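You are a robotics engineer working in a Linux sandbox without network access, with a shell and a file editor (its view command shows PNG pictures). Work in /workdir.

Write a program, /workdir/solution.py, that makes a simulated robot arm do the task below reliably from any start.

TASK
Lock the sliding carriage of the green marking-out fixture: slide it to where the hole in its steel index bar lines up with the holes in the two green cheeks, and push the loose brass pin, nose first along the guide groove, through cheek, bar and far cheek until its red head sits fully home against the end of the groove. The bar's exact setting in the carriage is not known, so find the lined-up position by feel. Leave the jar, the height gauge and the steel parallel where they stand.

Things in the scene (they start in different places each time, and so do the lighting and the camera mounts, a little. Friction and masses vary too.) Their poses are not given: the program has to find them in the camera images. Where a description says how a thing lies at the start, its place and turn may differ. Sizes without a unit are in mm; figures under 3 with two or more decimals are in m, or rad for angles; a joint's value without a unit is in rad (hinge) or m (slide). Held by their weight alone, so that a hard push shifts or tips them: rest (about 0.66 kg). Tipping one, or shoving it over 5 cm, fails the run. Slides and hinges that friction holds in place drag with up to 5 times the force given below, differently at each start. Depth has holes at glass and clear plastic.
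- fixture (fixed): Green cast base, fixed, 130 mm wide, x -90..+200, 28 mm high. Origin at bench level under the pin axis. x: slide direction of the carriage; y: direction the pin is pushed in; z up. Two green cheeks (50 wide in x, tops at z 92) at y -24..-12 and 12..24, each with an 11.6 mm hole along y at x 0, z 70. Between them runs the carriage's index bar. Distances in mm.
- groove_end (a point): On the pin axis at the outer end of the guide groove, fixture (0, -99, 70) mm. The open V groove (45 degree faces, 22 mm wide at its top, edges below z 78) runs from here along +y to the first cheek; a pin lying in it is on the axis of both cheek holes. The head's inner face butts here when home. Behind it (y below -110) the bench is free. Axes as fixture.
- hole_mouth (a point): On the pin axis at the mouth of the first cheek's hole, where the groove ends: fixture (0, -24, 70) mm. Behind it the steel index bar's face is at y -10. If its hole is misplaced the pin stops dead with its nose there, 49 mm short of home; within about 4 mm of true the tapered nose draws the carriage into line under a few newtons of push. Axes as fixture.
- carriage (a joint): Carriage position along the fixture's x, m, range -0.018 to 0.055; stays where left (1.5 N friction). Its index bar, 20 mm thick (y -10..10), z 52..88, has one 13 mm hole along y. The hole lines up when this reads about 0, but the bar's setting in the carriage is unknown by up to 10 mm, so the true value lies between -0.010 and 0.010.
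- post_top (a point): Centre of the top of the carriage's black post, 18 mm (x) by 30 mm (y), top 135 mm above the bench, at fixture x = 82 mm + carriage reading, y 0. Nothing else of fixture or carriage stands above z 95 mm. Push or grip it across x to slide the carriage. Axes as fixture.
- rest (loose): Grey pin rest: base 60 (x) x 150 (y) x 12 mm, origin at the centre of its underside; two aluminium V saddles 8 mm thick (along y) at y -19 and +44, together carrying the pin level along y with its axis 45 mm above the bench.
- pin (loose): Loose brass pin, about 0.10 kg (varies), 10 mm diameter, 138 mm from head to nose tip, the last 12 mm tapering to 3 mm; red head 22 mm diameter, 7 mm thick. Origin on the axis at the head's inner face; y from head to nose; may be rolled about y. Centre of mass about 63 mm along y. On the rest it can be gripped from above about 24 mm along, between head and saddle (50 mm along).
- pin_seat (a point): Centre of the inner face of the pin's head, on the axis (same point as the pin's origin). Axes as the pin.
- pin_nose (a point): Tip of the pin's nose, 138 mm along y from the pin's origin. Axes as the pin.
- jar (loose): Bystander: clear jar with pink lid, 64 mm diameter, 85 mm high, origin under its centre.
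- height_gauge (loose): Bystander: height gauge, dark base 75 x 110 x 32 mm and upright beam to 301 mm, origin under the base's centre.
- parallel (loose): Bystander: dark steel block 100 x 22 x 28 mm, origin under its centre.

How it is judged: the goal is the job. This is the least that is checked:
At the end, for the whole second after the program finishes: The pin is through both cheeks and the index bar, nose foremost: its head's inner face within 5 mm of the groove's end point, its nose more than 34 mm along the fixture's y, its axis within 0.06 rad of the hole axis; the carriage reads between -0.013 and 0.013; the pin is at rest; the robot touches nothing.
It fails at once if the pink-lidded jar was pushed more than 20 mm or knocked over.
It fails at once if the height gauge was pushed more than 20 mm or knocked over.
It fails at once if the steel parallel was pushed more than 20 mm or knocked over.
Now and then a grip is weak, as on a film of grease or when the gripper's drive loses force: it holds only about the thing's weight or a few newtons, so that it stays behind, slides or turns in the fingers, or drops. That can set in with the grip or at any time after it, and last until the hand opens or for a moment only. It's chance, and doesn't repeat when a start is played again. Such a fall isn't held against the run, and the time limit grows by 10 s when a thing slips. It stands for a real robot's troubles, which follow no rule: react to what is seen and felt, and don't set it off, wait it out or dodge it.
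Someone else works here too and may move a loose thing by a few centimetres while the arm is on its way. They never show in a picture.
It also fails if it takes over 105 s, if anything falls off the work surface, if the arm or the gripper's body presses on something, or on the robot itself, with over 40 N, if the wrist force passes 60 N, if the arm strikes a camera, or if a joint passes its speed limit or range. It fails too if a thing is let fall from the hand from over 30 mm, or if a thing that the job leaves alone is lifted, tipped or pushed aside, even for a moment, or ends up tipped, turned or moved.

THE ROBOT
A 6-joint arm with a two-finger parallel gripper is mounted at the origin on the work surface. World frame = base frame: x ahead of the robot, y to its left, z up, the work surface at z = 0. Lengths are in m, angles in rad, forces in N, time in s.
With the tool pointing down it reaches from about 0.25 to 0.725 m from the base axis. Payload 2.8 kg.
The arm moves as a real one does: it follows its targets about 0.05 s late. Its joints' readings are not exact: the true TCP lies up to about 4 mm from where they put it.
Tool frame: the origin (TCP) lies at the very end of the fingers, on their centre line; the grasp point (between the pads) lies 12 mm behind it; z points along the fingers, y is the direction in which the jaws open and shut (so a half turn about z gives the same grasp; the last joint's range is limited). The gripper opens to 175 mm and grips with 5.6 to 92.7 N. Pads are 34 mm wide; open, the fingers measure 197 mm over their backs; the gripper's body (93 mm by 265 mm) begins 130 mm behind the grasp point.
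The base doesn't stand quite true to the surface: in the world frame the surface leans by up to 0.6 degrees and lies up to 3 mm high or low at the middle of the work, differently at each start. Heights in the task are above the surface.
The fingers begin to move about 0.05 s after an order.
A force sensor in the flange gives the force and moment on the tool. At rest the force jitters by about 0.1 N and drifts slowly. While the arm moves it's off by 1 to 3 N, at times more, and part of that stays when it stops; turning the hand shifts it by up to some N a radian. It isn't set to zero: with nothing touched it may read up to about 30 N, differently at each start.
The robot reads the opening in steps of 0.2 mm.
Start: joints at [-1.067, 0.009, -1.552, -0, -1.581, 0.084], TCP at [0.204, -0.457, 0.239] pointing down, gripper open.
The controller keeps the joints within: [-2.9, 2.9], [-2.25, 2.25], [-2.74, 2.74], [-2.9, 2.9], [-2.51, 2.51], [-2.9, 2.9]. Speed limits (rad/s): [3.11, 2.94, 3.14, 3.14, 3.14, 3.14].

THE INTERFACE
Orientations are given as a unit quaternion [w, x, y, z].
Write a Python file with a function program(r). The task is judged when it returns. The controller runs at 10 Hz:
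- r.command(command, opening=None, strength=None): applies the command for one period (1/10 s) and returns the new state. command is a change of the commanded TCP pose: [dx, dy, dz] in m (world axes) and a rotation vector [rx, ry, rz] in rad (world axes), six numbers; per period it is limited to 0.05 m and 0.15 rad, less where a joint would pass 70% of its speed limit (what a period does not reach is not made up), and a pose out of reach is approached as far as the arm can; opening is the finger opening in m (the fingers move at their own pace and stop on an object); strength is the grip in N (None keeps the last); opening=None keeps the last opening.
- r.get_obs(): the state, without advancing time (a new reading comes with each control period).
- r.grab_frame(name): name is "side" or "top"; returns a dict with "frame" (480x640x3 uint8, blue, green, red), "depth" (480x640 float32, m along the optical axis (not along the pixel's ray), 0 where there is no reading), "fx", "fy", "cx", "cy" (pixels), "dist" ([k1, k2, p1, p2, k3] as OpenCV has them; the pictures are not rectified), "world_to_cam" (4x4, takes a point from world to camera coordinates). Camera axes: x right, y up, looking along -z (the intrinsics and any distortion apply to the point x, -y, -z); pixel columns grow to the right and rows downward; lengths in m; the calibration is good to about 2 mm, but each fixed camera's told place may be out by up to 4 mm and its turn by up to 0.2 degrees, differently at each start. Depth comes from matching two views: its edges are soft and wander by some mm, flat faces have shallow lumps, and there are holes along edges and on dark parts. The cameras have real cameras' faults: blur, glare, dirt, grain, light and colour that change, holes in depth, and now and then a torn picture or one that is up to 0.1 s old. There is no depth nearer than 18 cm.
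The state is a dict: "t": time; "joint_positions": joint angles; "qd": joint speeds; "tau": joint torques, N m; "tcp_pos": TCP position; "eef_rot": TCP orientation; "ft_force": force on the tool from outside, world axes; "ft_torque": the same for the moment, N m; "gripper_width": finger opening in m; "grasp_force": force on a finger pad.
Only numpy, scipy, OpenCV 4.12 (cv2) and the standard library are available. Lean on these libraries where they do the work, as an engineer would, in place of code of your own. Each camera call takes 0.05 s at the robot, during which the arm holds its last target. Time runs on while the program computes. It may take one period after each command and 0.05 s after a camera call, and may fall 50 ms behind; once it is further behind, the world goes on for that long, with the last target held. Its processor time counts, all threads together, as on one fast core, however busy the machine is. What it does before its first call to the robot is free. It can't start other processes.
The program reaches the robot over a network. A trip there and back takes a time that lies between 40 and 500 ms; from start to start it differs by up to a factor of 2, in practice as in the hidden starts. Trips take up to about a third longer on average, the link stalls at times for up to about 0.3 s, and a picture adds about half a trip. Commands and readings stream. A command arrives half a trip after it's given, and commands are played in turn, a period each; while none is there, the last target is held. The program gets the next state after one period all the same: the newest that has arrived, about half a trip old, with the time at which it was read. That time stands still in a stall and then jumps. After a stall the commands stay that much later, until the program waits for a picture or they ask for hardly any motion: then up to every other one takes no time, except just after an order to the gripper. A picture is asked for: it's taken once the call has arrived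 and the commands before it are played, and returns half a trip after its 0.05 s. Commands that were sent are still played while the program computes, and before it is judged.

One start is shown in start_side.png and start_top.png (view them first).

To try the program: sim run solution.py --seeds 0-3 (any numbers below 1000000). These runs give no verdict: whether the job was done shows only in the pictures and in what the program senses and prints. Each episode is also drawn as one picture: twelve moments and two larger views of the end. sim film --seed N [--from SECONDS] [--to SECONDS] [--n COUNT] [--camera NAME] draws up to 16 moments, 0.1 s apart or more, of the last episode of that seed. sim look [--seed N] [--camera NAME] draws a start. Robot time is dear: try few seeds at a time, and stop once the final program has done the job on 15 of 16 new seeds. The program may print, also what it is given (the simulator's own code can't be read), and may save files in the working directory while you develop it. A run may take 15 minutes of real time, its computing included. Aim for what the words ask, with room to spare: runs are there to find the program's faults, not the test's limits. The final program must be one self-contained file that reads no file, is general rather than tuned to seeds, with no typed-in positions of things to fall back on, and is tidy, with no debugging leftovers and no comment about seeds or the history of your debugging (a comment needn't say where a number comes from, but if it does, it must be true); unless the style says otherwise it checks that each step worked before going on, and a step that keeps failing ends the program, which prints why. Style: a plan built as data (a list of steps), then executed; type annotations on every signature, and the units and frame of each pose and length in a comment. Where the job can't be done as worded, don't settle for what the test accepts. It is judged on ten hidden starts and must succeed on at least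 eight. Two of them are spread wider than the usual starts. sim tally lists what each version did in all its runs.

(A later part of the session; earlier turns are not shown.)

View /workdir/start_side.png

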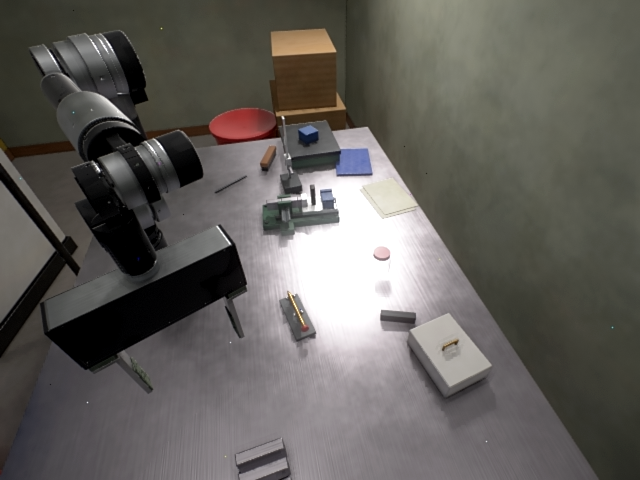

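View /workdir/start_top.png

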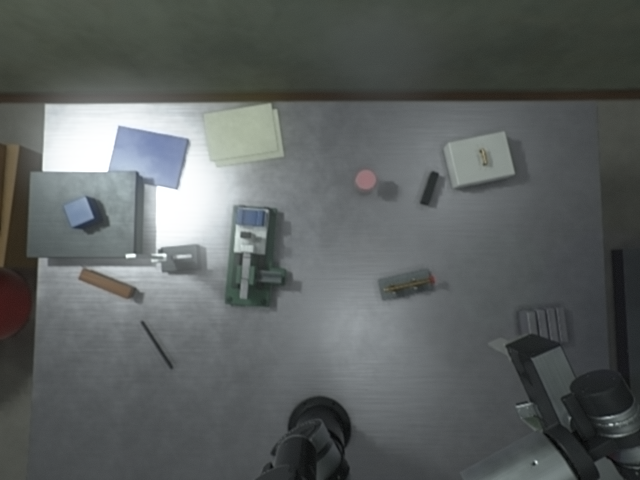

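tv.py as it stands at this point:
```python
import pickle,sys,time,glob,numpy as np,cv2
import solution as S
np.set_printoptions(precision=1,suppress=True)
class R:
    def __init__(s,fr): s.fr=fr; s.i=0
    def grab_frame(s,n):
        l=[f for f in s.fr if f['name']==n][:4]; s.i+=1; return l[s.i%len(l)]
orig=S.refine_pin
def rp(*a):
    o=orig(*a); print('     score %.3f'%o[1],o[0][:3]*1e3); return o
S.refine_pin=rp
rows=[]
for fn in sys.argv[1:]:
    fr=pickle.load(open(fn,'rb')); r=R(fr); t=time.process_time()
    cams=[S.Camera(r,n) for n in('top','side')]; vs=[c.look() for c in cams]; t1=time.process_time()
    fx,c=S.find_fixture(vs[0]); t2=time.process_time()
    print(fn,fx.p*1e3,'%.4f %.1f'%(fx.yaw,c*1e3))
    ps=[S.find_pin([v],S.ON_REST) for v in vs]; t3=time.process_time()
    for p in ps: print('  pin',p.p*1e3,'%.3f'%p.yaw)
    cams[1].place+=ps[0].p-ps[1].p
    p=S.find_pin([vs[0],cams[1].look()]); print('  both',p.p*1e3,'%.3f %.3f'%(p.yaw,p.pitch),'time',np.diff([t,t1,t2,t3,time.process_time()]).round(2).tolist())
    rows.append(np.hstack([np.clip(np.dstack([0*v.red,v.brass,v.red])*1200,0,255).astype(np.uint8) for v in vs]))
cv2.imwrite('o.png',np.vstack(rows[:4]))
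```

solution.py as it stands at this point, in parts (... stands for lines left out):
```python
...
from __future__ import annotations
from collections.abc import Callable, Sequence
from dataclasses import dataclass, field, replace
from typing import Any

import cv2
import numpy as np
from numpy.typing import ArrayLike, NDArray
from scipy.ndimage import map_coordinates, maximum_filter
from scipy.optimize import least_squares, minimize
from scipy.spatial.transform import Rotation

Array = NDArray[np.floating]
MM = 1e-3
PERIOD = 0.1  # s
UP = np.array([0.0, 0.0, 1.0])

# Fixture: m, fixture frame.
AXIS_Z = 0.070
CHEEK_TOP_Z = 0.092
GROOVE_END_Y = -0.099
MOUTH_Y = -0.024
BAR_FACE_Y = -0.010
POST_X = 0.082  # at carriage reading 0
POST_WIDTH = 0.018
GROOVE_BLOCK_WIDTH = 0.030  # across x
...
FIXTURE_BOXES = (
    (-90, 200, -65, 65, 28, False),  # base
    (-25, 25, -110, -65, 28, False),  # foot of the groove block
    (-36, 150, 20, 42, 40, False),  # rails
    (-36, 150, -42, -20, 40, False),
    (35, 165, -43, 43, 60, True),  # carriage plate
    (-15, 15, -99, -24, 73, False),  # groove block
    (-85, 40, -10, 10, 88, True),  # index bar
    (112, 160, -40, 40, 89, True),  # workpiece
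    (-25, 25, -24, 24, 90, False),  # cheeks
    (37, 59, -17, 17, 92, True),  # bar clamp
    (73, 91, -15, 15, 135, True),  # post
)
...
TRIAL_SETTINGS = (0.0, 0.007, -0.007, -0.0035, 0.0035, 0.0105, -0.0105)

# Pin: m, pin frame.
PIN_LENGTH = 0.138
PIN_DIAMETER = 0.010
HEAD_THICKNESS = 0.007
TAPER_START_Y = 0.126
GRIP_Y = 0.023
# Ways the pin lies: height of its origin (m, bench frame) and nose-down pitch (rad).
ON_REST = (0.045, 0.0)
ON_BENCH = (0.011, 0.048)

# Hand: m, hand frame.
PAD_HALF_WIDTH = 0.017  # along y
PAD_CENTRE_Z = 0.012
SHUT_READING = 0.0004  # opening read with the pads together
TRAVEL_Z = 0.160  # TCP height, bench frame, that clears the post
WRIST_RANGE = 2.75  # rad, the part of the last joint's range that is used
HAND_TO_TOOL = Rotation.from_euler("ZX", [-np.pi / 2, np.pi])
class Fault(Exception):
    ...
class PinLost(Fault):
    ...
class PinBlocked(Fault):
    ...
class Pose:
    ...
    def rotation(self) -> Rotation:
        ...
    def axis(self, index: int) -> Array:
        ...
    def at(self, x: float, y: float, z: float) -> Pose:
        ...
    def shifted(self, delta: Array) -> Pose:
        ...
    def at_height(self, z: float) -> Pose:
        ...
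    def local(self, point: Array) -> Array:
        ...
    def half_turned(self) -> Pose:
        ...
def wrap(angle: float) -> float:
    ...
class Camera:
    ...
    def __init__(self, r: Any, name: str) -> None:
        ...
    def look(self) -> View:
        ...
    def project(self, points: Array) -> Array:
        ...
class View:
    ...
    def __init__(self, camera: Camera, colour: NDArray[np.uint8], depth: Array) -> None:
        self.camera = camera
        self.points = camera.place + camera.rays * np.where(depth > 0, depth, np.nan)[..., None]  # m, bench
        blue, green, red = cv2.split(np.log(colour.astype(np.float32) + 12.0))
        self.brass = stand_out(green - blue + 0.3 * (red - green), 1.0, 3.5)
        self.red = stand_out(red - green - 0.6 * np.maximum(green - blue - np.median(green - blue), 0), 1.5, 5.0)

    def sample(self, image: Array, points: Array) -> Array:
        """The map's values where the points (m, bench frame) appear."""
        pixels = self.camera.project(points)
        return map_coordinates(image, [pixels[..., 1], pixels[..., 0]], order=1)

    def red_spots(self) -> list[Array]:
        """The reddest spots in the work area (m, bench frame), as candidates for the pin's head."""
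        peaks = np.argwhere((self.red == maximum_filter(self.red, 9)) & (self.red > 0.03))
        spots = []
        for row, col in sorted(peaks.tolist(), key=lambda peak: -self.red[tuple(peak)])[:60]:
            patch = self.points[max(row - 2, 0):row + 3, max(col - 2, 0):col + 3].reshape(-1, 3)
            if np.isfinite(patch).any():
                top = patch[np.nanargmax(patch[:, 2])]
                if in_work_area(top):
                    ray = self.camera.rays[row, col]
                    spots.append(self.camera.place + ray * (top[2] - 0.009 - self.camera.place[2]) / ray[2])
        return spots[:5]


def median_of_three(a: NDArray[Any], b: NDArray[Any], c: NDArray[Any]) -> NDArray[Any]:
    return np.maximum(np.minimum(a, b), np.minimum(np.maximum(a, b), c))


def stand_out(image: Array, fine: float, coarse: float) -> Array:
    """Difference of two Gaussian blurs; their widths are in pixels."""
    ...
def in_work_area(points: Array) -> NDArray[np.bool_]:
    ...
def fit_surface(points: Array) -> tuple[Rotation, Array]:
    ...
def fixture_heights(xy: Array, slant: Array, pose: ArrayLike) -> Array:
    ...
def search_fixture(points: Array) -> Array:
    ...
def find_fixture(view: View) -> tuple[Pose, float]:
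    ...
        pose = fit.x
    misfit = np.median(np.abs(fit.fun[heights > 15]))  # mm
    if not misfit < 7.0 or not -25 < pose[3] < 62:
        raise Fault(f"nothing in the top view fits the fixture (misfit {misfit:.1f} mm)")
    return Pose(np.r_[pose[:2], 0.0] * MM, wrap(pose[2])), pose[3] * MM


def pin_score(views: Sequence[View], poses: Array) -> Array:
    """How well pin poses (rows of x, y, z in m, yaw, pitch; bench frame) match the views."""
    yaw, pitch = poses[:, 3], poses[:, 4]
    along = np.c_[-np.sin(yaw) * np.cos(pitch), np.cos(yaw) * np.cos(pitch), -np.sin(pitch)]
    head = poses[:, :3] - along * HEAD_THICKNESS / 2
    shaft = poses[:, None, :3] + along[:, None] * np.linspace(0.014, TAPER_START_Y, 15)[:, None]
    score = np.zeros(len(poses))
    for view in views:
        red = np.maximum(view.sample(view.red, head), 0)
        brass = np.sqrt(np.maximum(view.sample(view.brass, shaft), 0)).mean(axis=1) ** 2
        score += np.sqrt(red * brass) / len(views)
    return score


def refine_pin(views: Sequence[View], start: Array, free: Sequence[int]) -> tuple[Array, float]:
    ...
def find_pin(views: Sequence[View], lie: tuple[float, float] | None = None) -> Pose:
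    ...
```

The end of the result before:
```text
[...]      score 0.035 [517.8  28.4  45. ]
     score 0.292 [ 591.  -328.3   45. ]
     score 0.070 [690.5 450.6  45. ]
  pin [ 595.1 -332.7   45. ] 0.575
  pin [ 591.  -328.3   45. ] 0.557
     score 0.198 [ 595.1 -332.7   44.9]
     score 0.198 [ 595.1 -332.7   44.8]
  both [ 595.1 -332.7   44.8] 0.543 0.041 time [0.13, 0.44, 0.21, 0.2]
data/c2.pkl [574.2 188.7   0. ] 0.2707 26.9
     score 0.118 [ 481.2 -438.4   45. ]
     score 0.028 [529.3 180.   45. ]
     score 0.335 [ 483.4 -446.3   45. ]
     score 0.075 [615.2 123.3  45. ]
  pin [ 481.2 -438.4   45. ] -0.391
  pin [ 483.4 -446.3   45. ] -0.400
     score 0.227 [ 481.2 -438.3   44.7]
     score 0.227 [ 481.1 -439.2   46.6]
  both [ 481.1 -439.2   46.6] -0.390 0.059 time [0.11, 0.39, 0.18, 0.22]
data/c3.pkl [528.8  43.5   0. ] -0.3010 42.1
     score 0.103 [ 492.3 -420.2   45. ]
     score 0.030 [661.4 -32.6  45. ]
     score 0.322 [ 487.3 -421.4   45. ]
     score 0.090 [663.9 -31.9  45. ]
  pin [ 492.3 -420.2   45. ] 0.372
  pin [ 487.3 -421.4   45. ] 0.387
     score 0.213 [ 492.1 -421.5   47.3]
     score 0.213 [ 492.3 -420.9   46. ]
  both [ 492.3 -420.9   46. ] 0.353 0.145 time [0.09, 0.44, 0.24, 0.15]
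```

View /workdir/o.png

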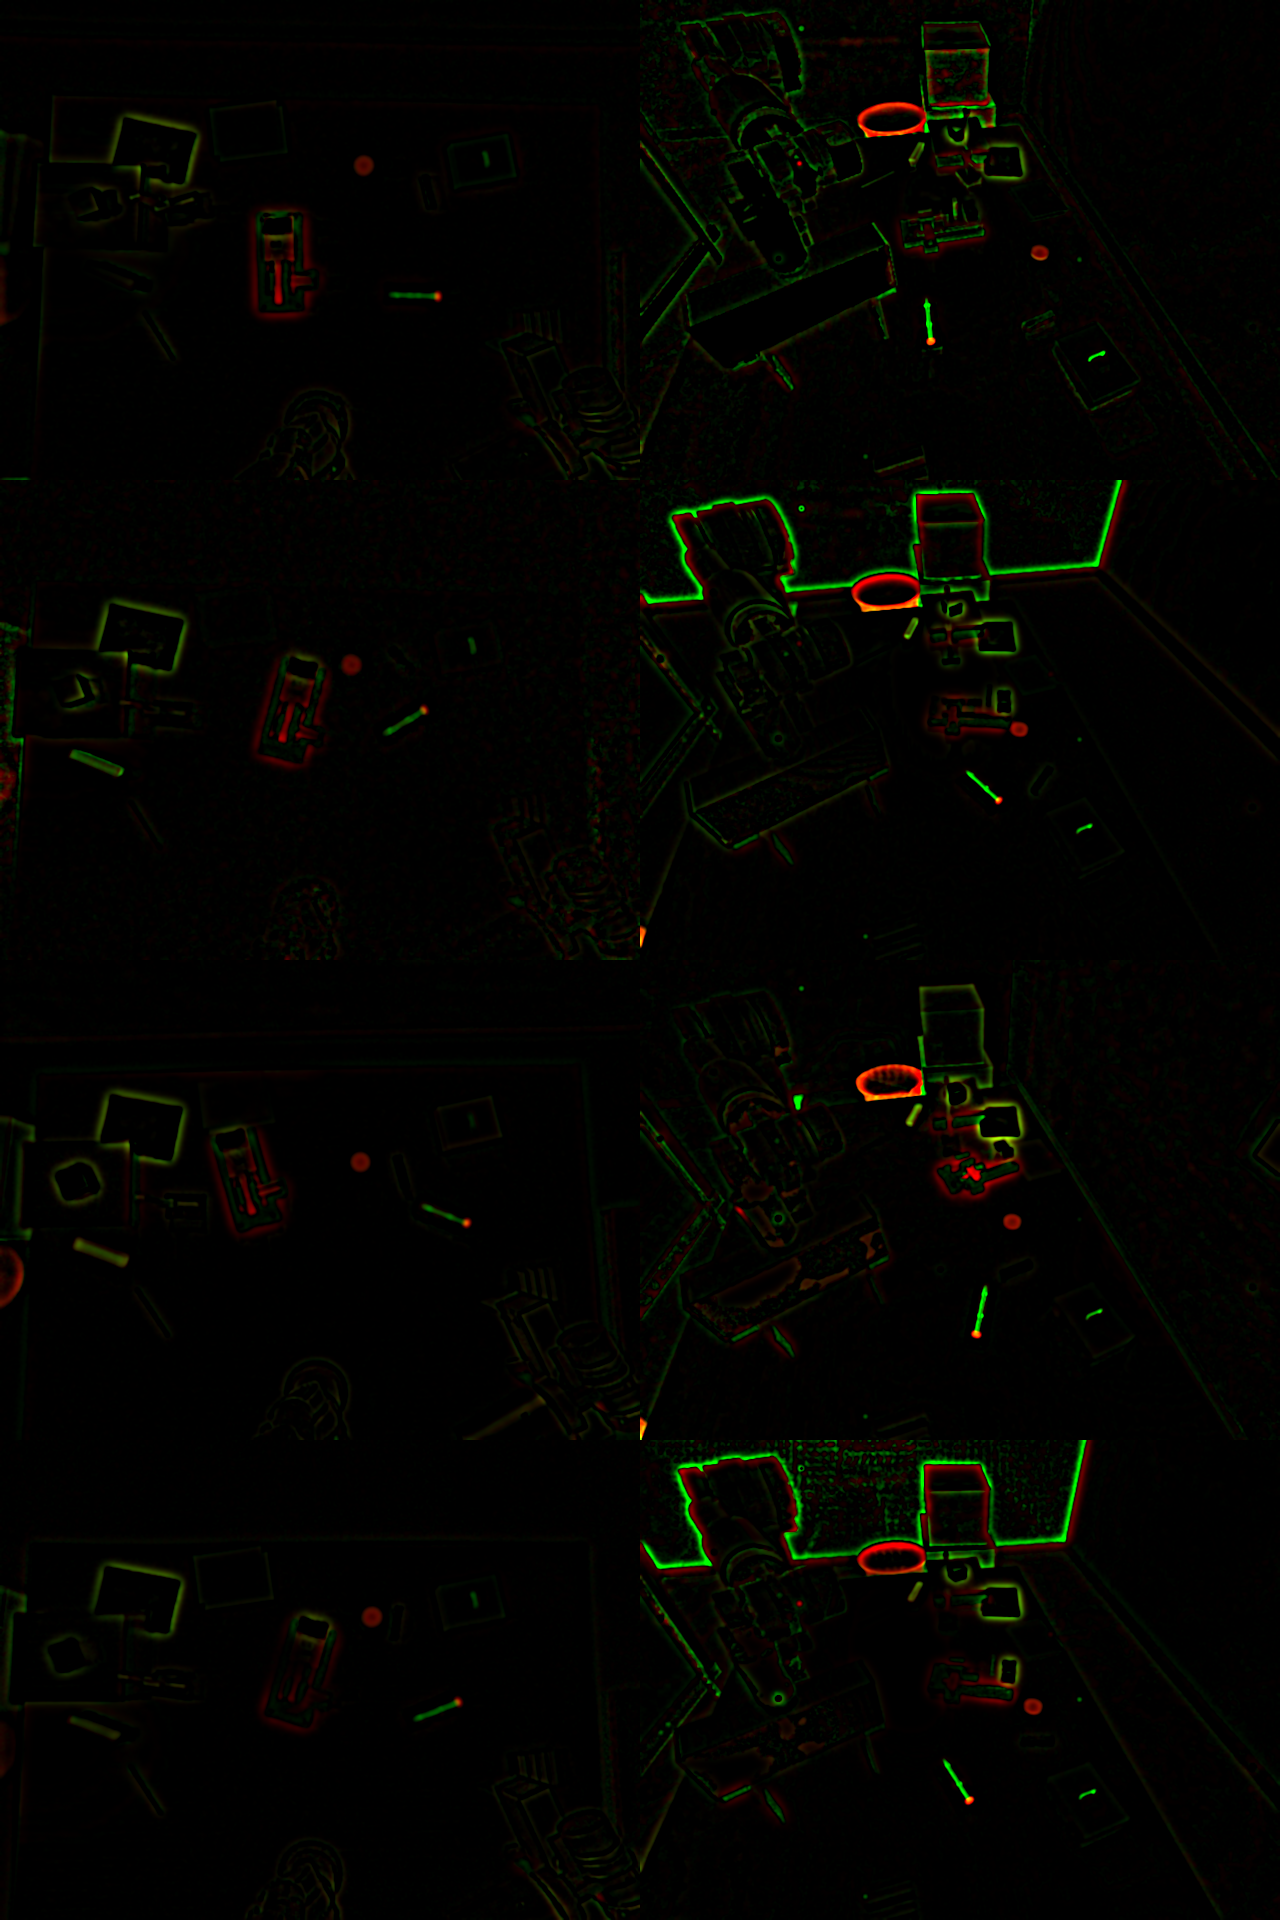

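```bash
cd /workdir; python3 - <<'E'
s=open('solution.py').read()
a=s.index("        blue, green, red = cv2.split"); b=s.index("    def sample(")
s=s[:a]+'''        tone = np.log(colour.astype(np.float32) + 12.0)
        grey = np.median(tone[::4, ::4][in_work_area(self.points[::4, ::4])], axis=0)  # the bench
        blue, green, red = cv2.split(tone - grey)
        self.brass = stand_out(np.maximum(np.minimum(green, red) - blue, 0), 1.0, 3.5)
        self.red = stand_out(np.maximum(red - np.maximum(green, blue) - 0.6 * np.abs(green - blue), 0), 1.5, 5.0)

'''+s[b:]
a=s.index("    def red_spots("); b=s.index("def median_of_three")
s=s[:a]+'''    def highest(self, pixel: ArrayLike) -> Array:
        """The highest point (m, bench frame) within two pixels of (column, row); NaN in a hole."""
        col, row = np.maximum(np.rint(pixel).astype(int), 2)
        patch = self.points[row - 2:row + 3, col - 2:col + 3].reshape(-1, 3)
        return patch[np.nanargmax(patch[:, 2])] if np.isfinite(patch).any() else np.full(3, np.nan)

    def red_spots(self) -> list[tuple[int, int]]:
        """Pixels (column, row) of the reddest spots in the work area: candidates for the head."""
        rows, cols = np.nonzero((self.red == maximum_filter(self.red, 9)) & (self.red > 0.02))
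        order = np.argsort(-self.red[rows, cols])[:60]
        return [pixel for pixel in zip(cols[order], rows[order]) if in_work_area(self.highest(pixel))][:6]


'''+s[b:]
a=s.index("def pin_score(")
s=s[:a]+'''def pin_score(view: View, head: Array, yaws: Array, pitch: float) -> Array:
    """How well the view shows a pin with its head's centre at head (m, bench frame), per yaw."""
    along = np.c_[-np.sin(yaws) * np.cos(pitch), np.cos(yaws) * np.cos(pitch), -np.sin(pitch) + 0 * yaws]
    shaft = head + along[:, None] * np.linspace(0.017, TAPER_START_Y, 15)[:, None]
    brass = np.sqrt(np.maximum(view.sample(view.brass, shaft), 0)).mean(axis=1)
    return brass * np.sqrt(np.maximum(view.sample(view.red, head[None]), 0))


def match_pin(view: View, pixel: tuple[int, int], lie: Lie) -> tuple[float, Pose]:
    """Score and pose (bench frame) of the pin that lies so and has its head near the pixel."""
    height, pitch = lie
    ray = view.camera.rays[pixel[1], pixel[0]]
    head = view.camera.place + ray * (height + np.sin(pitch) * HEAD_THICKNESS / 2 - view.camera.place[2]) / ray[2]
    yaws = np.arange(-np.pi, np.pi, np.pi / 90)
    start = np.r_[head[:2], yaws[pin_score(view, head, yaws, pitch).argmax()]]
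    simplex = start + np.vstack([np.zeros(3), np.diag([0.003, 0.003, 0.03])])
    best = minimize(lambda u: -pin_score(view, np.r_[u[:2], head[2]], u[2:], pitch)[0], start,
                    method="Nelder-Mead", options={"initial_simplex": simplex, "xatol": 3e-4, "maxfev": 120})
    return -best.fun, Pose(np.r_[best.x[:2], head[2]], wrap(best.x[2]), pitch).at(0, HEAD_THICKNESS / 2, 0)


def measure_lie(view: View, pin: Pose) -> Lie:
    """How the pin lies, from the depth along its shaft; a usual lie if it is close to one."""
    pixels = view.camera.project(pin.p + np.linspace(0.015, 0.110, 20)[:, None] * pin.axis(1))
    ridge = np.array([view.highest(pixel) for pixel in pixels])
    ridge = ridge[np.isfinite(ridge[:, 2])]
    if len(ridge) < 8:
        return pin.p[2], pin.pitch
    slope, top = theilslopes(ridge[:, 2], replace(pin, pitch=0.0).local(ridge)[:, 1], method="joint")[:2]
    height, pitch = top - RIDGE_OVER_AXIS, float(np.clip(-np.arctan(slope), -0.9, 0.9))
    #DBG
    for usual in (ON_REST, ON_BENCH):
        if abs(height - usual[0]) < 0.007 and abs(pitch - usual[1]) < 0.08:
            return usual
    return height, pitch


def find_pin(view: View, lie: Lie | None = None) -> Pose:
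    """Pin pose (bench frame). If it isn't known how the pin lies, the depth has to tell."""
    matches = [(*match_pin(view, pixel, lie or (view.highest(pixel)[2] - 0.009, 0.0)), pixel)
               for pixel in view.red_spots()]
    score, pin, pixel = max(matches, key=lambda match: match[0], default=(0.0, None, None))
    if score < 0.03:
        raise PinLost(f"the {view.camera.name} camera does not show the pin (best match {score:.3f})")
    if lie is None:
        for _ in range(2):
            _, pin = match_pin(view, pixel, measure_lie(view, pin))
    return pin
'''
s=s.replace("minimize\n","minimize\n",1).replace("import Rotation\n","import Rotation\nfrom scipy.stats import theilslopes\n")
s=s.replace("Array = NDArray[np.floating]\n","Array = NDArray[np.floating]\nLie = tuple[float, float]  # height of the pin's origin (m, bench frame) and its nose-down pitch (rad)\n")
s=s.replace("# Ways the pin lies: height of its origin (m, bench frame) and nose-down pitch (rad).\nON_REST =","RIDGE_OVER_AXIS = 0.002  # the depth's soft edges flatten the shaft\nON_REST: Lie =").replace("ON_BENCH =","ON_BENCH: Lie =")
s=s.replace("#DBG","print('   lie',round(height*1e3,1),round(pitch,3)) #DBG")
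open('solution.py','w').write(s)
t=open('tv.py').read()
t=t.replace("S.refine_pin","S.match_pin").replace("print('     score %.3f'%o[1],o[0][:3]*1e3)","print('%.3f'%o[0],end=' ')").replace("S.find_pin([v],S.ON_REST)","(S.find_pin(v,S.ON_REST),print())[0]").replace("S.find_pin([vs[0],cams[1].look()])","S.find_pin(vs[0])")
open('tv.py','w').write(t)
E
python3 tv.py data/c?.pkl
```

```text
data/c0.pkl [416.4 111.3   0. ] 0.0445 21.3
0.106 0.007 0.006 
0.352 0.014 0.011 0.012 0.058 0.047 
  pin [ 382.  -342.8   45. ] -0.009
  pin [ 382.  -338.4   45. ] 0.006
0.106 0.007 0.006    lie 49.1 0.028
0.106    lie 49.1 0.028
0.106   both [ 382.  -342.8   45. ] -0.009 0.000 time [0.13, 0.48, 0.26, 0.06]
data/c1.pkl [535.8  68.4   0. ] -0.2481 36.7
0.093 0.007 0.007 0.008 0.046 0.041 
0.266 0.005 0.009 0.009 0.079 0.071 
  pin [ 595.1 -332.7   45. ] 0.560
  pin [ 591.  -328.3   45. ] 0.560
0.093 0.007 0.007 0.008 0.046 0.041    lie 44.4 -0.042
0.093    lie 44.5 -0.042
0.093   both [ 595.1 -332.7   45. ] 0.560 0.000 time [0.13, 0.42, 0.33, 0.11]
data/c2.pkl [574.2 188.7   0. ] 0.2707 26.9
0.107 0.005 0.006 0.047 0.047 0.047 
0.312 0.007 0.007 0.105 0.096 
  pin [ 481.2 -438.2   45. ] -0.399
  pin [ 483.4 -446.3   45. ] -0.395
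0.107 0.005 0.005 0.047 0.047 0.047    lie 50.1 0.032
0.107    lie 50.1 0.032
0.107   both [ 481.2 -438.2   45. ] -0.399 0.000 time [0.1, 0.45, 0.29, 0.1]
data/c3.pkl [528.8  43.5   0. ] -0.3010 42.1
0.094 0.005 0.026 0.024 0.015 
0.303 0.010 0.012 0.012 0.062 0.058 
  pin [ 493.2 -420.2   45. ] 0.388
  pin [ 487.3 -421.4   45. ] 0.390
0.094 0.005 0.026 0.024 0.015    lie 47.3 -0.005
0.094    lie 47.3 -0.005
0.094   both [ 493.2 -420.2   45. ] 0.388 0.000 time [0.1, 0.46, 0.3, 0.08]
```

```bash
cd /workdir; python3 - <<'E'
s=open('solution.py').read()
s=s.replace("RIDGE_OVER_AXIS = 0.002  # the depth's soft edges flatten the shaft\n","").replace("RIDGE_OVER_AXIS","PIN_DIAMETER / 2")
s=s.replace("    print('   lie',round(height*1e3,1),round(pitch,3)) #DBG\n","")
s=s.replace("""    return brass * np.sqrt(np.maximum(view.sample(view.red, head[None]), 0))""","""    red = view.sample(view.red, head[None]) - np.maximum(view.sample(view.red, shaft[:, 2:]), 0).mean(axis=1)
    return brass * np.sqrt(np.maximum(red, 0))""")
s+='''

# ------------------------------------------------------------------------------------- arm


class Arm:
    """Moves the hand through poses of the bench frame, as the joints' readings place it."""

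    def __init__(self, r: Any, tilt: Rotation, origin: Array) -> None:
        self.r, self.tilt, self.origin = r, tilt, origin  # the bench frame in the world frame
        self.obs = r.get_obs()
        self.fresh = True  # whether the last period brought a new reading
        self.sent = (self.position, self.attitude)  # commanded TCP: m, rotation; bench frame
        jaws = self.attitude.apply([1.0, 0.0, 0.0])
        self.goal = self.within_wrist_range(Pose(self.position, np.arctan2(jaws[1], jaws[0])))

    @property
    def position(self) -> Array:
        """TCP as read, m, bench frame."""
        return self.tilt.inv().apply(self.obs["tcp_pos"] - self.origin)

    @property
    def attitude(self) -> Rotation:
        """Hand frame as read, in the bench frame."""
        return self.tilt.inv() * Rotation.from_quat(np.roll(self.obs["eef_rot"], -1)) * HAND_TO_TOOL.inv()

    @property
    def force(self) -> Array:
        """Force on the hand, N, bench axes, with the sensor's unknown offset."""
        return self.tilt.inv().apply(self.obs["ft_force"])

    @property
    def width(self) -> float:
        """Gap between the pads, m."""
        return self.obs["gripper_width"] - SHUT_READING

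    @staticmethod
    def wrist_angle(pose: Pose) -> float:
        """About what the last joint reads, rad, with the hand at this pose."""
        return wrap(np.arctan2(pose.p[1], pose.p[0]) + np.pi / 2 - pose.yaw)

    def within_wrist_range(self, pose: Pose) -> Pose:
        """The same pose, with its yaw unwound to the turn that the last joint can make."""
        return replace(pose, yaw=np.arctan2(pose.p[1], pose.p[0]) + np.pi / 2 - self.wrist_angle(pose))

    def send(self, pose: Pose, opening: float | None = None, strength: float | None = None) -> None:
        """Command the pose for one period; opening in m, strength in N."""
        position, attitude = self.sent
        turn = (pose.rotation * attitude.inv()).as_rotvec()
        before = self.obs["t"]
        self.obs = self.r.command(np.r_[self.tilt.apply(pose.p - position), self.tilt.apply(turn)], opening, strength)
        self.fresh = self.obs["t"] > before
        self.goal, self.sent = pose, (pose.p, pose.rotation)

    def hold(self) -> None:
        """Keep the target until a new reading has come."""
        for _ in range(20):
            self.send(self.goal)
            if self.fresh:
                return
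        raise Fault("no readings come from the robot")

    def settle(self) -> None:
        """Wait until the commands have been played and the arm stands still."""
        for waited in range(25):
            before = self.position
            self.hold()
            still = np.linalg.norm(self.position - before) < 0.3 * MM and np.abs(self.obs["qd"]).max() < 0.02
            if still and waited >= (2 if np.linalg.norm(self.position - self.goal.p) < 2 * MM else 6):
                return

    def resting_force(self) -> Array:
        """Mean of three force readings, N, bench axes."""
        readings = [self.force]
        for _ in range(2):
            self.hold()
            readings.append(self.force)
        return np.mean(readings, axis=0)

    def glide(self, pose: Pose, speed: float = 0.25, opening: float | None = None) -> None:
        """Send a smooth straight move at a mean speed (m/s), without waiting for its end."""
        start, pose, zero = self.goal, self.within_wrist_range(pose), self.force
        distance = np.linalg.norm(pose.p - start.p)
        angle = abs(pose.yaw - start.yaw) + abs(pose.pitch - start.pitch)
        periods = max(1, int(np.ceil(max(distance / speed, 2.0 * np.sqrt(distance), angle / 0.7) / PERIOD)))
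        for share in 0.5 - 0.5 * np.cos(np.linspace(0, np.pi, periods + 1)[1:]):
            self.send(Pose(start.p + share * (pose.p - start.p), start.yaw + share * (pose.yaw - start.yaw),
                           start.pitch + share * (pose.pitch - start.pitch)), opening)
            if np.linalg.norm(self.force - zero) > 22.0 + 6.0 * angle:
                self.send(replace(self.goal, p=self.position))
                raise Fault("the hand ran into something")

    def move(self, pose: Pose, speed: float = 0.25, opening: float | None = None) -> None:
        """Glide to the pose and check that the hand got there."""
        for _ in range(2):
            self.glide(pose, speed, opening)
            self.settle()
            if (np.linalg.norm(self.position - pose.p) < 3 * MM
                    and (self.attitude * pose.rotation.inv()).magnitude() < 0.015):
                return
            self.sent = (self.position, self.attitude)  # the controller drops what it can't reach in time
            self.goal = replace(self.goal, p=self.position)
        raise Fault(f"the hand does not reach {np.round(pose.p, 3)}")

    def rise(self, speed: float = 0.25) -> None:
        """Go straight up to travelling height."""
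        if self.goal.p[2] < TRAVEL_Z - 0.005:
            self.glide(self.goal.at_height(TRAVEL_Z), speed)

    def travel(self, pose: Pose, opening: float | None = None, speed: float = 0.25) -> None:
        """Go up, over and down to the pose, setting the opening (m) on the way over."""
        self.rise(speed)
        self.glide(pose.at_height(max(TRAVEL_Z, pose.p[2])), speed, opening)
        self.move(pose, speed)

    def set_jaws(self, opening: float, strength: float) -> None:
        """Order an opening (m) at a strength (N) and wait until the fingers have stopped."""
        first = self.width
        self.send(self.goal, opening, strength)
        for waited in range(20):
            before = self.width
            self.hold()
            begun = abs(self.width - first) > 1 * MM or abs(self.width - opening) < 1 * MM or waited > 7
            if begun and abs(self.width - before) < 0.5 * MM:
                return

    def feel(self, direction: Array, distance: float, limit: float, lead: float, zero: Array | None = None) -> bool:
        """Advance along a unit vector (bench frame) by a distance (m); True if something stops the hand.

        Stopped means a force over limit (N) above zero (N, bench axes; by default the force now).
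        The target never leads the last reading by more than lead (m), which bounds the force
        however late the readings come. A stopped hand is left resting against the obstacle.
        """
        zero = self.resting_force() if zero is None else zero
        start, sent = self.goal, 0.0
        for _ in range(int(distance / (0.4 * MM)) + 30):
            done = (self.position - start.p) @ direction
            if (zero - self.force) @ direction > limit:
                self.hold()
                if (zero - self.force) @ direction > limit:
                    self.send(start.shifted(direction * ((self.position - start.p) @ direction)))
                    return True
            elif done > distance - 0.7 * MM:
                return False
            else:
                sent = max(sent, min(sent + lead / 3.3, done + lead, distance + 0.5 * MM))
                self.send(start.shifted(direction * sent))
                if sent > distance and np.abs(self.obs["qd"]).max() < 0.003 and done > distance - lead:
                    return done < distance - 1.5 * MM
        return True


# ----------------------------------------------------------------------------------- steps


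@dataclass
class Job:
    """What is known so far. Poses are in the bench frame, as the top camera places them."""

    top: Camera
    side: Camera
    arm: Arm
    parked: Pose  # hand pose that leaves both cameras a clear view
    fixture: Pose = field(init=False)
    pin: Pose = field(init=False)
    carriage: float = 0.0  # m, reading
    settings: list[float] = field(default_factory=lambda: list(TRIAL_SETTINGS))  # m, still to try
    offset: Array = field(default_factory=lambda: np.zeros(3))  # m, bench axes: arm's place less camera's
    side_offset: Array = field(default_factory=lambda: np.zeros(3))  # m, bench axes: top's less side's
    grip: Array = field(default_factory=lambda: np.zeros(3))  # m, the TCP in the held pin's frame
    turned: bool = False  # whether the hand holds the pin half a turn round

    def hand_at(self, x: float, y: float, z: float) -> Pose:
        """Hand pose, jaws along the slide, that has the TCP at (x, y, z), m, fixture frame."""
        return self.fixture.at(x, y, z).shifted(self.offset)

    def tcp(self) -> Array:
        """The TCP as read, m, fixture frame."""
        return self.fixture.local(self.arm.position - self.offset)

    def hand_holding(self, pin: Pose) -> Pose:
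        """Hand pose that has the held pin at the given pose."""
        hand = pin.at(*self.grip).shifted(self.offset)
        return hand.half_turned() if self.turned else hand

    def correct(self, index: int, error: float) -> None:
        """Take in an error (m) between arm and camera found along one of the fixture's axes."""
        if abs(error) > 0.016:
            raise Fault(f"the fixture is felt {error / MM:.0f} mm from where it is seen")
        self.offset = self.offset + self.fixture.axis(index) * error

    def check_pin_held(self) -> None:
        if not abs(self.arm.width - PIN_DIAMETER) < 2.5 * MM:
            raise PinLost(f"the fingers are {self.arm.width / MM:.1f} mm apart: they don't hold the shaft")


def sight_pin(job: Job, view: View, lie: Lie | None) -> None:
    """Find the pin in the top view, and use it to register the side camera with the top one."""
    job.pin = find_pin(view, lie)
    try:
        offset = job.pin.p - find_pin(job.side.look(), (job.pin.p[2], job.pin.pitch)).p
    except PinLost:
        return
    if np.linalg.norm(offset) < 0.020:
        job.side_offset = offset


def survey(job: Job) -> None:
    view = job.top.look()
    job.fixture, job.carriage = find_fixture(view)
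    sight_pin(job, view, ON_REST)


def touch_cheeks(job: Job) -> None:
    """Height of the fixture: shut fingers down onto the cheeks."""
    job.arm.travel(job.hand_at(0, 0, CHEEK_TOP_Z + 0.012), opening=0.0)
    if not job.arm.feel(-UP, 0.026, limit=3.0, lead=2.6 * MM):
        raise Fault("the cheeks are not felt")
    job.correct(2, job.tcp()[2] - CHEEK_TOP_Z)


def pinch_groove(job: Job) -> None:
    """The groove's line: jaws shut weakly on its block stop when the nearer finger touches."""
    arm, y = job.arm, -0.062
    arm.glide(job.hand_at(*job.tcp()[:2], CHEEK_TOP_Z + 0.010))
    arm.glide(job.hand_at(0, y, CHEEK_TOP_Z + 0.010), opening=0.065)
    arm.move(job.hand_at(0, y, AXIS_Z - 0.006), speed=0.06)
    zero = arm.resting_force()
    for _ in range(4):
        arm.set_jaws(0.0, 6.0)
        spare = (arm.width - GROOVE_BLOCK_WIDTH) / 2  # m, half the gap at the other finger
        if spare < -2 * MM:
            raise Fault("the groove block is not between the fingers")
        centred = spare < 0.8 * MM
        side = 0.0 if centred else np.sign((arm.force - zero) @ job.fixture.axis(0))
        job.correct(0, job.tcp()[0] + side * spare)
        if centred:
            arm.set_jaws(0.050, 20.0)
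            return
        arm.send(arm.goal, arm.width + 0.008)
        arm.move(job.hand_at(0, y, AXIS_Z - 0.006))
    raise Fault("the jaws do not centre on the groove block")


def touch_groove_end(job: Job) -> None:
    """The groove's end: the side of the shut fingers against it."""
    arm, touching = job.arm, GROOVE_END_Y - PAD_HALF_WIDTH
    arm.move(job.hand_at(0, touching - 0.015, AXIS_Z - PAD_CENTRE_Z), opening=0.050)
    arm.set_jaws(0.0, 30.0)
    if not arm.feel(job.fixture.axis(1), 0.030, limit=3.0, lead=3.5 * MM):
        raise Fault("the groove's end is not felt")
    job.correct(1, job.tcp()[1] - touching)
    arm.glide(job.hand_at(0, touching - 0.008, AXIS_Z - PAD_CENTRE_Z))


def set_carriage(job: Job) -> None:
    """Grip the post and slide the carriage to the next trial setting."""
    if not job.settings:
        raise Fault("the pin goes in at no setting of the carriage")
    arm, setting, z = job.arm, job.settings[0], 0.113
    arm.travel(job.hand_at(POST_X + job.carriage, 0, z), opening=0.050)
    arm.set_jaws(0.0, 30.0)
    try:
        aim = setting
        for _ in range(3):
            if abs(arm.width - POST_WIDTH) > 2.5 * MM:
                raise Fault(f"the fingers are {arm.width / MM:.1f} mm apart: they don't hold the post")
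            job.carriage = job.tcp()[0] - POST_X
            if abs(job.carriage - setting) < 0.7 * MM:
                break
            arm.glide(job.hand_at(POST_X + aim, 0, z), speed=0.035)
            arm.settle()
            aim += np.clip(setting + POST_X - job.tcp()[0], -2 * MM, 2 * MM)  # friction holds the arm back
        job.carriage = job.tcp()[0] - POST_X
        if abs(job.carriage - setting) > 1.5 * MM:
            raise Fault(f"the carriage sticks at {job.carriage / MM:.1f} mm")
    finally:
        arm.send(job.hand_at(job.tcp()[0], 0, z))
        arm.set_jaws(0.045, 30.0)
    job.settings.pop(0)


def aim_at_pin(job: Job) -> Pose:
    """Choose the grip on the pin as it lies; returns the hand pose for it."""
    pin = job.pin
    headroom = pin.at(0, GRIP_Y, 0).p[2] - PAD_HALF_WIDTH * abs(np.sin(pin.pitch)) - 1.5 * MM
    job.grip = np.array([0.0, GRIP_Y, -min(PAD_CENTRE_Z, headroom / np.cos(pin.pitch))])
    job.turned = abs(Arm.wrist_angle(pin)) > WRIST_RANGE
    return job.hand_holding(pin)


def pick_pin(job: Job) -> None:
    """Hover over the pin, see that it is still there, grip its shaft and lift it."""
    arm, hover, clear = job.arm, 0.055, 0.027  # m above the gripping pose
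    arm.travel(aim_at_pin(job).at(0, 0, hover), opening=0.040)
    for _ in range(3):
        seen = find_pin(job.side.look(), (job.pin.p[2], job.pin.pitch)).shifted(job.side_offset)
        moved = np.linalg.norm(seen.p - job.pin.p)
        if moved < 3 * MM and abs(wrap(seen.yaw - job.pin.yaw)) < 0.05:
            break
        if moved > 0.090:
            raise PinLost("the pin has gone from under the hand")
        job.pin = seen
        arm.move(aim_at_pin(job).at(0, 0, hover))
    hand = aim_at_pin(job)
    arm.move(hand.at(0, 0, clear))
    if arm.feel(-hand.axis(2), clear - 0.5 * MM, limit=4.0, lead=3.3 * MM):
        short = hand.local(arm.position)[2] + 1 * MM
        if short > 6 * MM:
            raise PinLost("the fingers land on something beside the pin")
        job.grip[2] += short
        arm.move(job.hand_holding(job.pin))
    arm.set_jaws(0.0, 30.0)
    job.check_pin_held()
    arm.glide(arm.goal.shifted(UP * 0.020), speed=0.06)
    arm.rise(speed=0.15)
    job.check_pin_held()


def lay_pin(job: Job) -> None:
    """Set the pin's nose down in the groove, slide it into the first cheek and let go.

    The pin is held a little nose-down, so that it is the nose that the groove puts on the axis.
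    """
    arm, dip, gap = job.arm, 0.05, 0.008  # rad; m above the groove at which feeling begins
    first_y, last_y = MOUTH_Y - 0.010, BAR_FACE_Y + 0.002  # m, nose, fixture frame

    def hand_for(nose_y: float, height: float) -> Pose:
        taper = job.fixture.at(0, nose_y - (PIN_LENGTH - TAPER_START_Y), AXIS_Z + height)
        return job.hand_holding(replace(taper, pitch=dip).at(0, -TAPER_START_Y, 0))

    above = hand_for(first_y, gap)
    arm.rise(speed=0.15)
    arm.move(above.at_height(TRAVEL_Z), speed=0.2)
    job.check_pin_held()
    arm.move(above, speed=0.08)
    job.check_pin_held()
    zero = arm.resting_force()
    touched = arm.feel(-UP, gap + 0.003, limit=1.5, lead=2.0 * MM, zero=zero)
    height = arm.position[2] - above.p[2] + gap
    print("DBG lay", touched, round(height / MM, 2)) #DBG
    arm.move(hand_for(first_y, height + 0.3 * MM))
    stopped = arm.feel(job.fixture.axis(1), last_y - first_y, limit=5.0, lead=3.0 * MM, zero=zero)
    nose_y = first_y + (arm.position - above.p) @ job.fixture.axis(1)
    print("DBG nose", stopped, round(nose_y / MM, 2)) #DBG
    job.check_pin_held()
    if nose_y < MOUTH_Y + 0.006:
        arm.glide(hand_for(first_y, height + 0.3 * MM))
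        raise Fault(f"the nose stops at y = {nose_y / MM:.0f} mm, before it is in the cheek")
    arm.set_jaws(0.045, 30.0)


def push_pin(job: Job) -> None:
    """Push the head with the side of the shut fingers, and tell from where it stops."""
    arm, z = job.arm, AXIS_Z - PAD_CENTRE_Z
    home_y = GROOVE_END_Y - HEAD_THICKNESS - PAD_HALF_WIDTH  # m, TCP, fixture frame
    to_bar = GROOVE_END_Y + PIN_LENGTH - BAR_FACE_Y  # m short of home with the nose at the bar
    if arm.width > 0.030 and arm.goal.p[2] < TRAVEL_Z / 2 and not job.turned:  # still astride the pin
        arm.move(job.hand_at(0, home_y - to_bar - 0.016, z))
        arm.set_jaws(0.0, 30.0)
    else:
        arm.travel(job.hand_at(0, home_y - to_bar - 0.012, z), opening=0.0)
    zero, ahead = arm.resting_force(), job.fixture.axis(1)
    arm.feel(ahead, home_y + 0.006 - job.tcp()[1], limit=15.0, lead=4.2 * MM, zero=zero)
    short = home_y - job.tcp()[1]
    print("DBG push", round(short / MM, 2)) #DBG
    if 2.5 * MM < short < to_bar - 2.5 * MM:  # the nose is in the bar's hole but wedges
        arm.feel(ahead, short + 0.006, limit=26.0, lead=5.5 * MM, zero=zero)
        short = home_y - job.tcp()[1]
    arm.glide(job.hand_at(0, home_y - short - 0.008, z))
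    if short < -3.5 * MM:
        raise PinLost("there is no pin in the groove")
    if short > 2.5 * MM:
        raise PinBlocked(f"the pin stops {short / MM:.0f} mm short with the carriage at {job.carriage / MM:.1f} mm")


def withdraw(job: Job) -> None:
    job.arm.rise()
    job.arm.settle()


def look_for_pin(job: Job) -> None:
    """Let go, get out of the cameras' way and find the pin wherever it lies now."""
    job.arm.set_jaws(0.040, 30.0)
    job.arm.travel(job.parked, speed=0.3)
    sight_pin(job, job.top.look(), None)


# ------------------------------------------------------------------------------------ plan


@dataclass(frozen=True)
class Step:
    """An action that checks its own result, and what to do before retrying it after a fault."""

    name: str
    action: Callable[[Job], None]
    tries: int = 2
    remedies: dict[type[Fault], tuple[Step, ...]] = field(default_factory=dict)


class GiveUp(Exception):
    """A step has failed as often as it may."""


LOOK = Step("look for the pin", look_for_pin, tries=3)
SET = Step("set the carriage", set_carriage, tries=3)
PICK = Step("pick up the pin", pick_pin, tries=4, remedies={Fault: (LOOK,)})
LAY = Step("lay the pin in the groove", lay_pin, tries=4, remedies={PinLost: (LOOK, PICK)})
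PLAN = [
    Step("survey the bench", survey, tries=3),
    Step("touch the cheeks", touch_cheeks),
    Step("pinch the groove block", pinch_groove),
    Step("touch the groove's end", touch_groove_end),
    SET,
    PICK,
    LAY,
    Step("push the pin home", push_pin, tries=len(TRIAL_SETTINGS),
         remedies={PinBlocked: (SET,), PinLost: (LOOK, PICK, LAY)}),
    Step("withdraw", withdraw),
]


def execute(steps: Sequence[Step], job: Job) -> None:
    for step in steps:
        for attempt in range(1, step.tries + 1):
            try:
                step.action(job)
                print(f"{job.arm.obs['t']:5.1f} s  {step.name}: done")
                break
            except Fault as fault:
                print(f"{job.arm.obs['t']:5.1f} s  {step.name}: {fault}")
                if attempt == step.tries:
                    raise GiveUp(f"could not {step.name} in {attempt} tries: {fault}") from fault
                execute(next((fix for kind, fix in step.remedies.items() if isinstance(fault, kind)), ()), job)


def program(r: Any) -> None:
    top, side = Camera(r, "top"), Camera(r, "side")
    arm = Arm(r, top.tilt, top.origin)
    try:
        execute(PLAN, Job(top, side, arm, parked=arm.goal))
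        print("The pin is home and the carriage is locked.")
    except GiveUp as reason:
        print(f"Stopped: {reason}")
'''
open('solution.py','w').write(s)
E
cat > hook.py <<'E'

import pickle, time
_program = program
_exec = execute
_J = []
class _Rec:
    def __init__(s, r): s.r=r; s.log=[]; s.fr=[]
    def get_obs(s): return s.r.get_obs()
    def grab_frame(s, n):
        f=s.r.grab_frame(n); g=dict(f); g['name']=n; g['t']=s.r.get_obs()['t']; s.fr.append(g); return f
    def command(s, c, opening=None, strength=None):
        if _J and 'inject' in globals(): opening, strength = inject(_J[0], opening, strength)
        o=s.r.command(c, opening, strength)
        if _J and hasattr(_J[0],'fixture'): s.log.append((_J[0].arm.goal.p, _J[0].arm.goal.yaw, _J[0].arm.goal.pitch, o))
        return o
def execute(steps, job):
    if not _J: _J.append(job)
    for st in steps:
        _exec([st], job)
        if st.name.startswith(('survey','look','pick')): print('   fixture',(job.fixture.p*1e3).round(1),round(job.fixture.yaw,3),round(job.carriage*1e3,1),'pin',(job.pin.p*1e3).round(1),round(job.pin.yaw,3),round(job.pin.pitch,3),'side',(job.side_offset*1e3).round(1))
        if st.name.startswith('touch the g'): print('   offset',(job.offset*1e3).round(1))
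def program(r):
    R=_Rec(r)
    try: _program(R)
    finally:
        j=_J[0]
        tag='%d_%d'%tuple(j.fixture.p[:2]*100)
        print('tag',tag)
        pickle.dump(R.fr,open(f'data/f_{tag}.pkl','wb'))
        Rf=j.fixture.rotation.inv(); T=j.arm.tilt.inv()
        pickle.dump([(o['t'],j.fixture.local(p-j.offset)*1e3,j.fixture.local(T.apply(o['tcp_pos']-j.arm.origin)-j.offset)*1e3,Rf.apply(o['ft_force']),Rf.apply(o['ft_torque']),o['gripper_width']*1e3,o['grasp_force']) for p,y,pi,o in R.log],open(f'data/l_{tag}.pkl','wb'))
E
cat > pl.py <<'E'
import pickle,numpy as np,sys
np.set_printoptions(precision=1,suppress=True,linewidth=200,floatmode='fixed')
L=[l for l in pickle.load(open(f'data/l_{sys.argv[1]}.pkl','rb')) if float(sys.argv[2])<=l[0]<=float(sys.argv[3])]
for t,c,p,f,m,w,g in L[::int(sys.argv[4]) if len(sys.argv)>4 else 1]: print('%.2f'%t,c,p,f-L[0][3],(m-L[0][4])*100,'%.1f %.1f'%(w,g))
E
python3 tv.py data/c?.pkl | grep -v '^  pin'; cat solution.py hook.py > dev.py; sim run dev.py --seeds 0-1
```

```text
data/c0.pkl [416.4 111.3   0. ] 0.0445 21.3
0.106 0.007 0.006 
0.352 0.014 0.010 0.012 0.041 0.030 
0.106 0.007 0.006 0.106 0.106   both [ 382.  -342.8   45. ] -0.009 0.000 time [0.11, 0.42, 0.31, 0.07]
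data/c1.pkl [535.8  68.4   0. ] -0.2481 36.7
0.092 0.007 0.007 0.008 0.037 0.031 
0.266 0.005 0.009 0.009 0.052 0.039 
0.092 0.007 0.007 0.008 0.037 0.031 0.092 0.092   both [ 595.1 -332.7   45. ] 0.560 0.000 time [0.12, 0.4, 0.4, 0.13]
data/c2.pkl [574.2 188.7   0. ] 0.2707 26.9
0.104 0.005 0.006 0.031 0.030 0.013 
0.311 0.007 0.007 0.055 0.042 
0.104 0.005 0.005 0.031 0.030 0.013 0.104 0.104   both [ 481.2 -438.2   45. ] -0.399 0.000 time [0.09, 0.41, 0.35, 0.12]
data/c3.pkl [528.8  43.5   0. ] -0.3010 42.1
0.094 0.005 0.016 0.014 0.010 
0.303 0.010 0.012 0.012 0.032 0.028 
0.094 0.006 0.016 0.014 0.010 0.094 0.094   both [ 493.2 -420.2   45. ] 0.388 0.000 time [0.1, 0.41, 0.34, 0.1]
seed 0: ran (78.24 s, 0.58 s of it while the program computed)
  peaks (forces smoothed over 0.04 s; joint_speed as a share of its limit): {'wrist_N': 27.93, 'joint_speed': 0.42}
  printed:
      0.5 s  survey the bench: done
       fixture [528.9  43.4   0. ] -0.301 42.0 pin [ 491.  -420.1   45. ] 0.366 0.0 side [ 3.7  1.3 -0. ]
      9.4 s  touch the cheeks: done
     13.9 s  pinch the groove block: done
     17.9 s  touch the groove's end: done
       offset [-5.9 -1.6 -2.2]
     23.8 s  set the carriage: done
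     35.2 s  pick up the pin: done
       fixture [528.9  43.4   0. ] -0.301 0.2 pin [ 491.  -420.1   45. ] 0.366 0.0 side [ 3.7  1.3 -0. ]
    DBG lay False -2.38
    DBG nose True -10.71
     46.1 s  lay the pin in the groove: done
    DBG push 47.92
     51.0 s  push the pin home: the pin stops 48 mm short with the carriage at 0.2 mm
     55.7 s  set the carriage: done
    DBG push 47.71
     60.8 s  push the pin home: the pin stops 48 mm short with the carriage at 6.8 mm
     66.4 s  set the carriage: done
    DBG push -0.13
     75.5 s  push the pin home: done
     76.7 s  withdraw: done
    The pin is home and the carriage is locked.
    tag 52_4
seed 1: ran (56.66 s, 0.58 s of it while the program computed)
  peaks (forces smoothed over 0.04 s; joint_speed as a share of its limit): {'wrist_N': 21.56, 'joint_speed': 0.32}
  printed:
      0.4 s  survey the bench: done
       fixture [573.9 188.5   0. ] 0.272 26.9 pin [ 481.2 -438.2   45. ] -0.398 0.0 side [-2.3  8.   0. ]
      9.2 s  touch the cheeks: done
     10.0 s  pinch the groove block: the hand ran into something
     13.0 s  pinch the groove block: done
     16.6 s  touch the groove's end: done
       offset [ 0.8 -5.6 -0.6]
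     22.6 s  set the carriage: done
     33.6 s  pick up the pin: done
       fixture [573.9 188.5   0. ] 0.272 0.3 pin [ 481.2 -438.2   45. ] -0.398 0.0 side [-2.3  8.   0. ]
    DBG lay False -2.37
    DBG nose False -8.25
     45.1 s  lay the pin in the groove: done
    DBG push -0.1
     54.0 s  push the pin home: done
     55.1 s  withdraw: done
    The pin is home and the carriage is locked.
    tag 57_18
seed 0 drawn, picture: /workdir/pics/film_7_0.png
seed 1 drawn, picture: /workdir/pics/film_7_1.png
2 run
```

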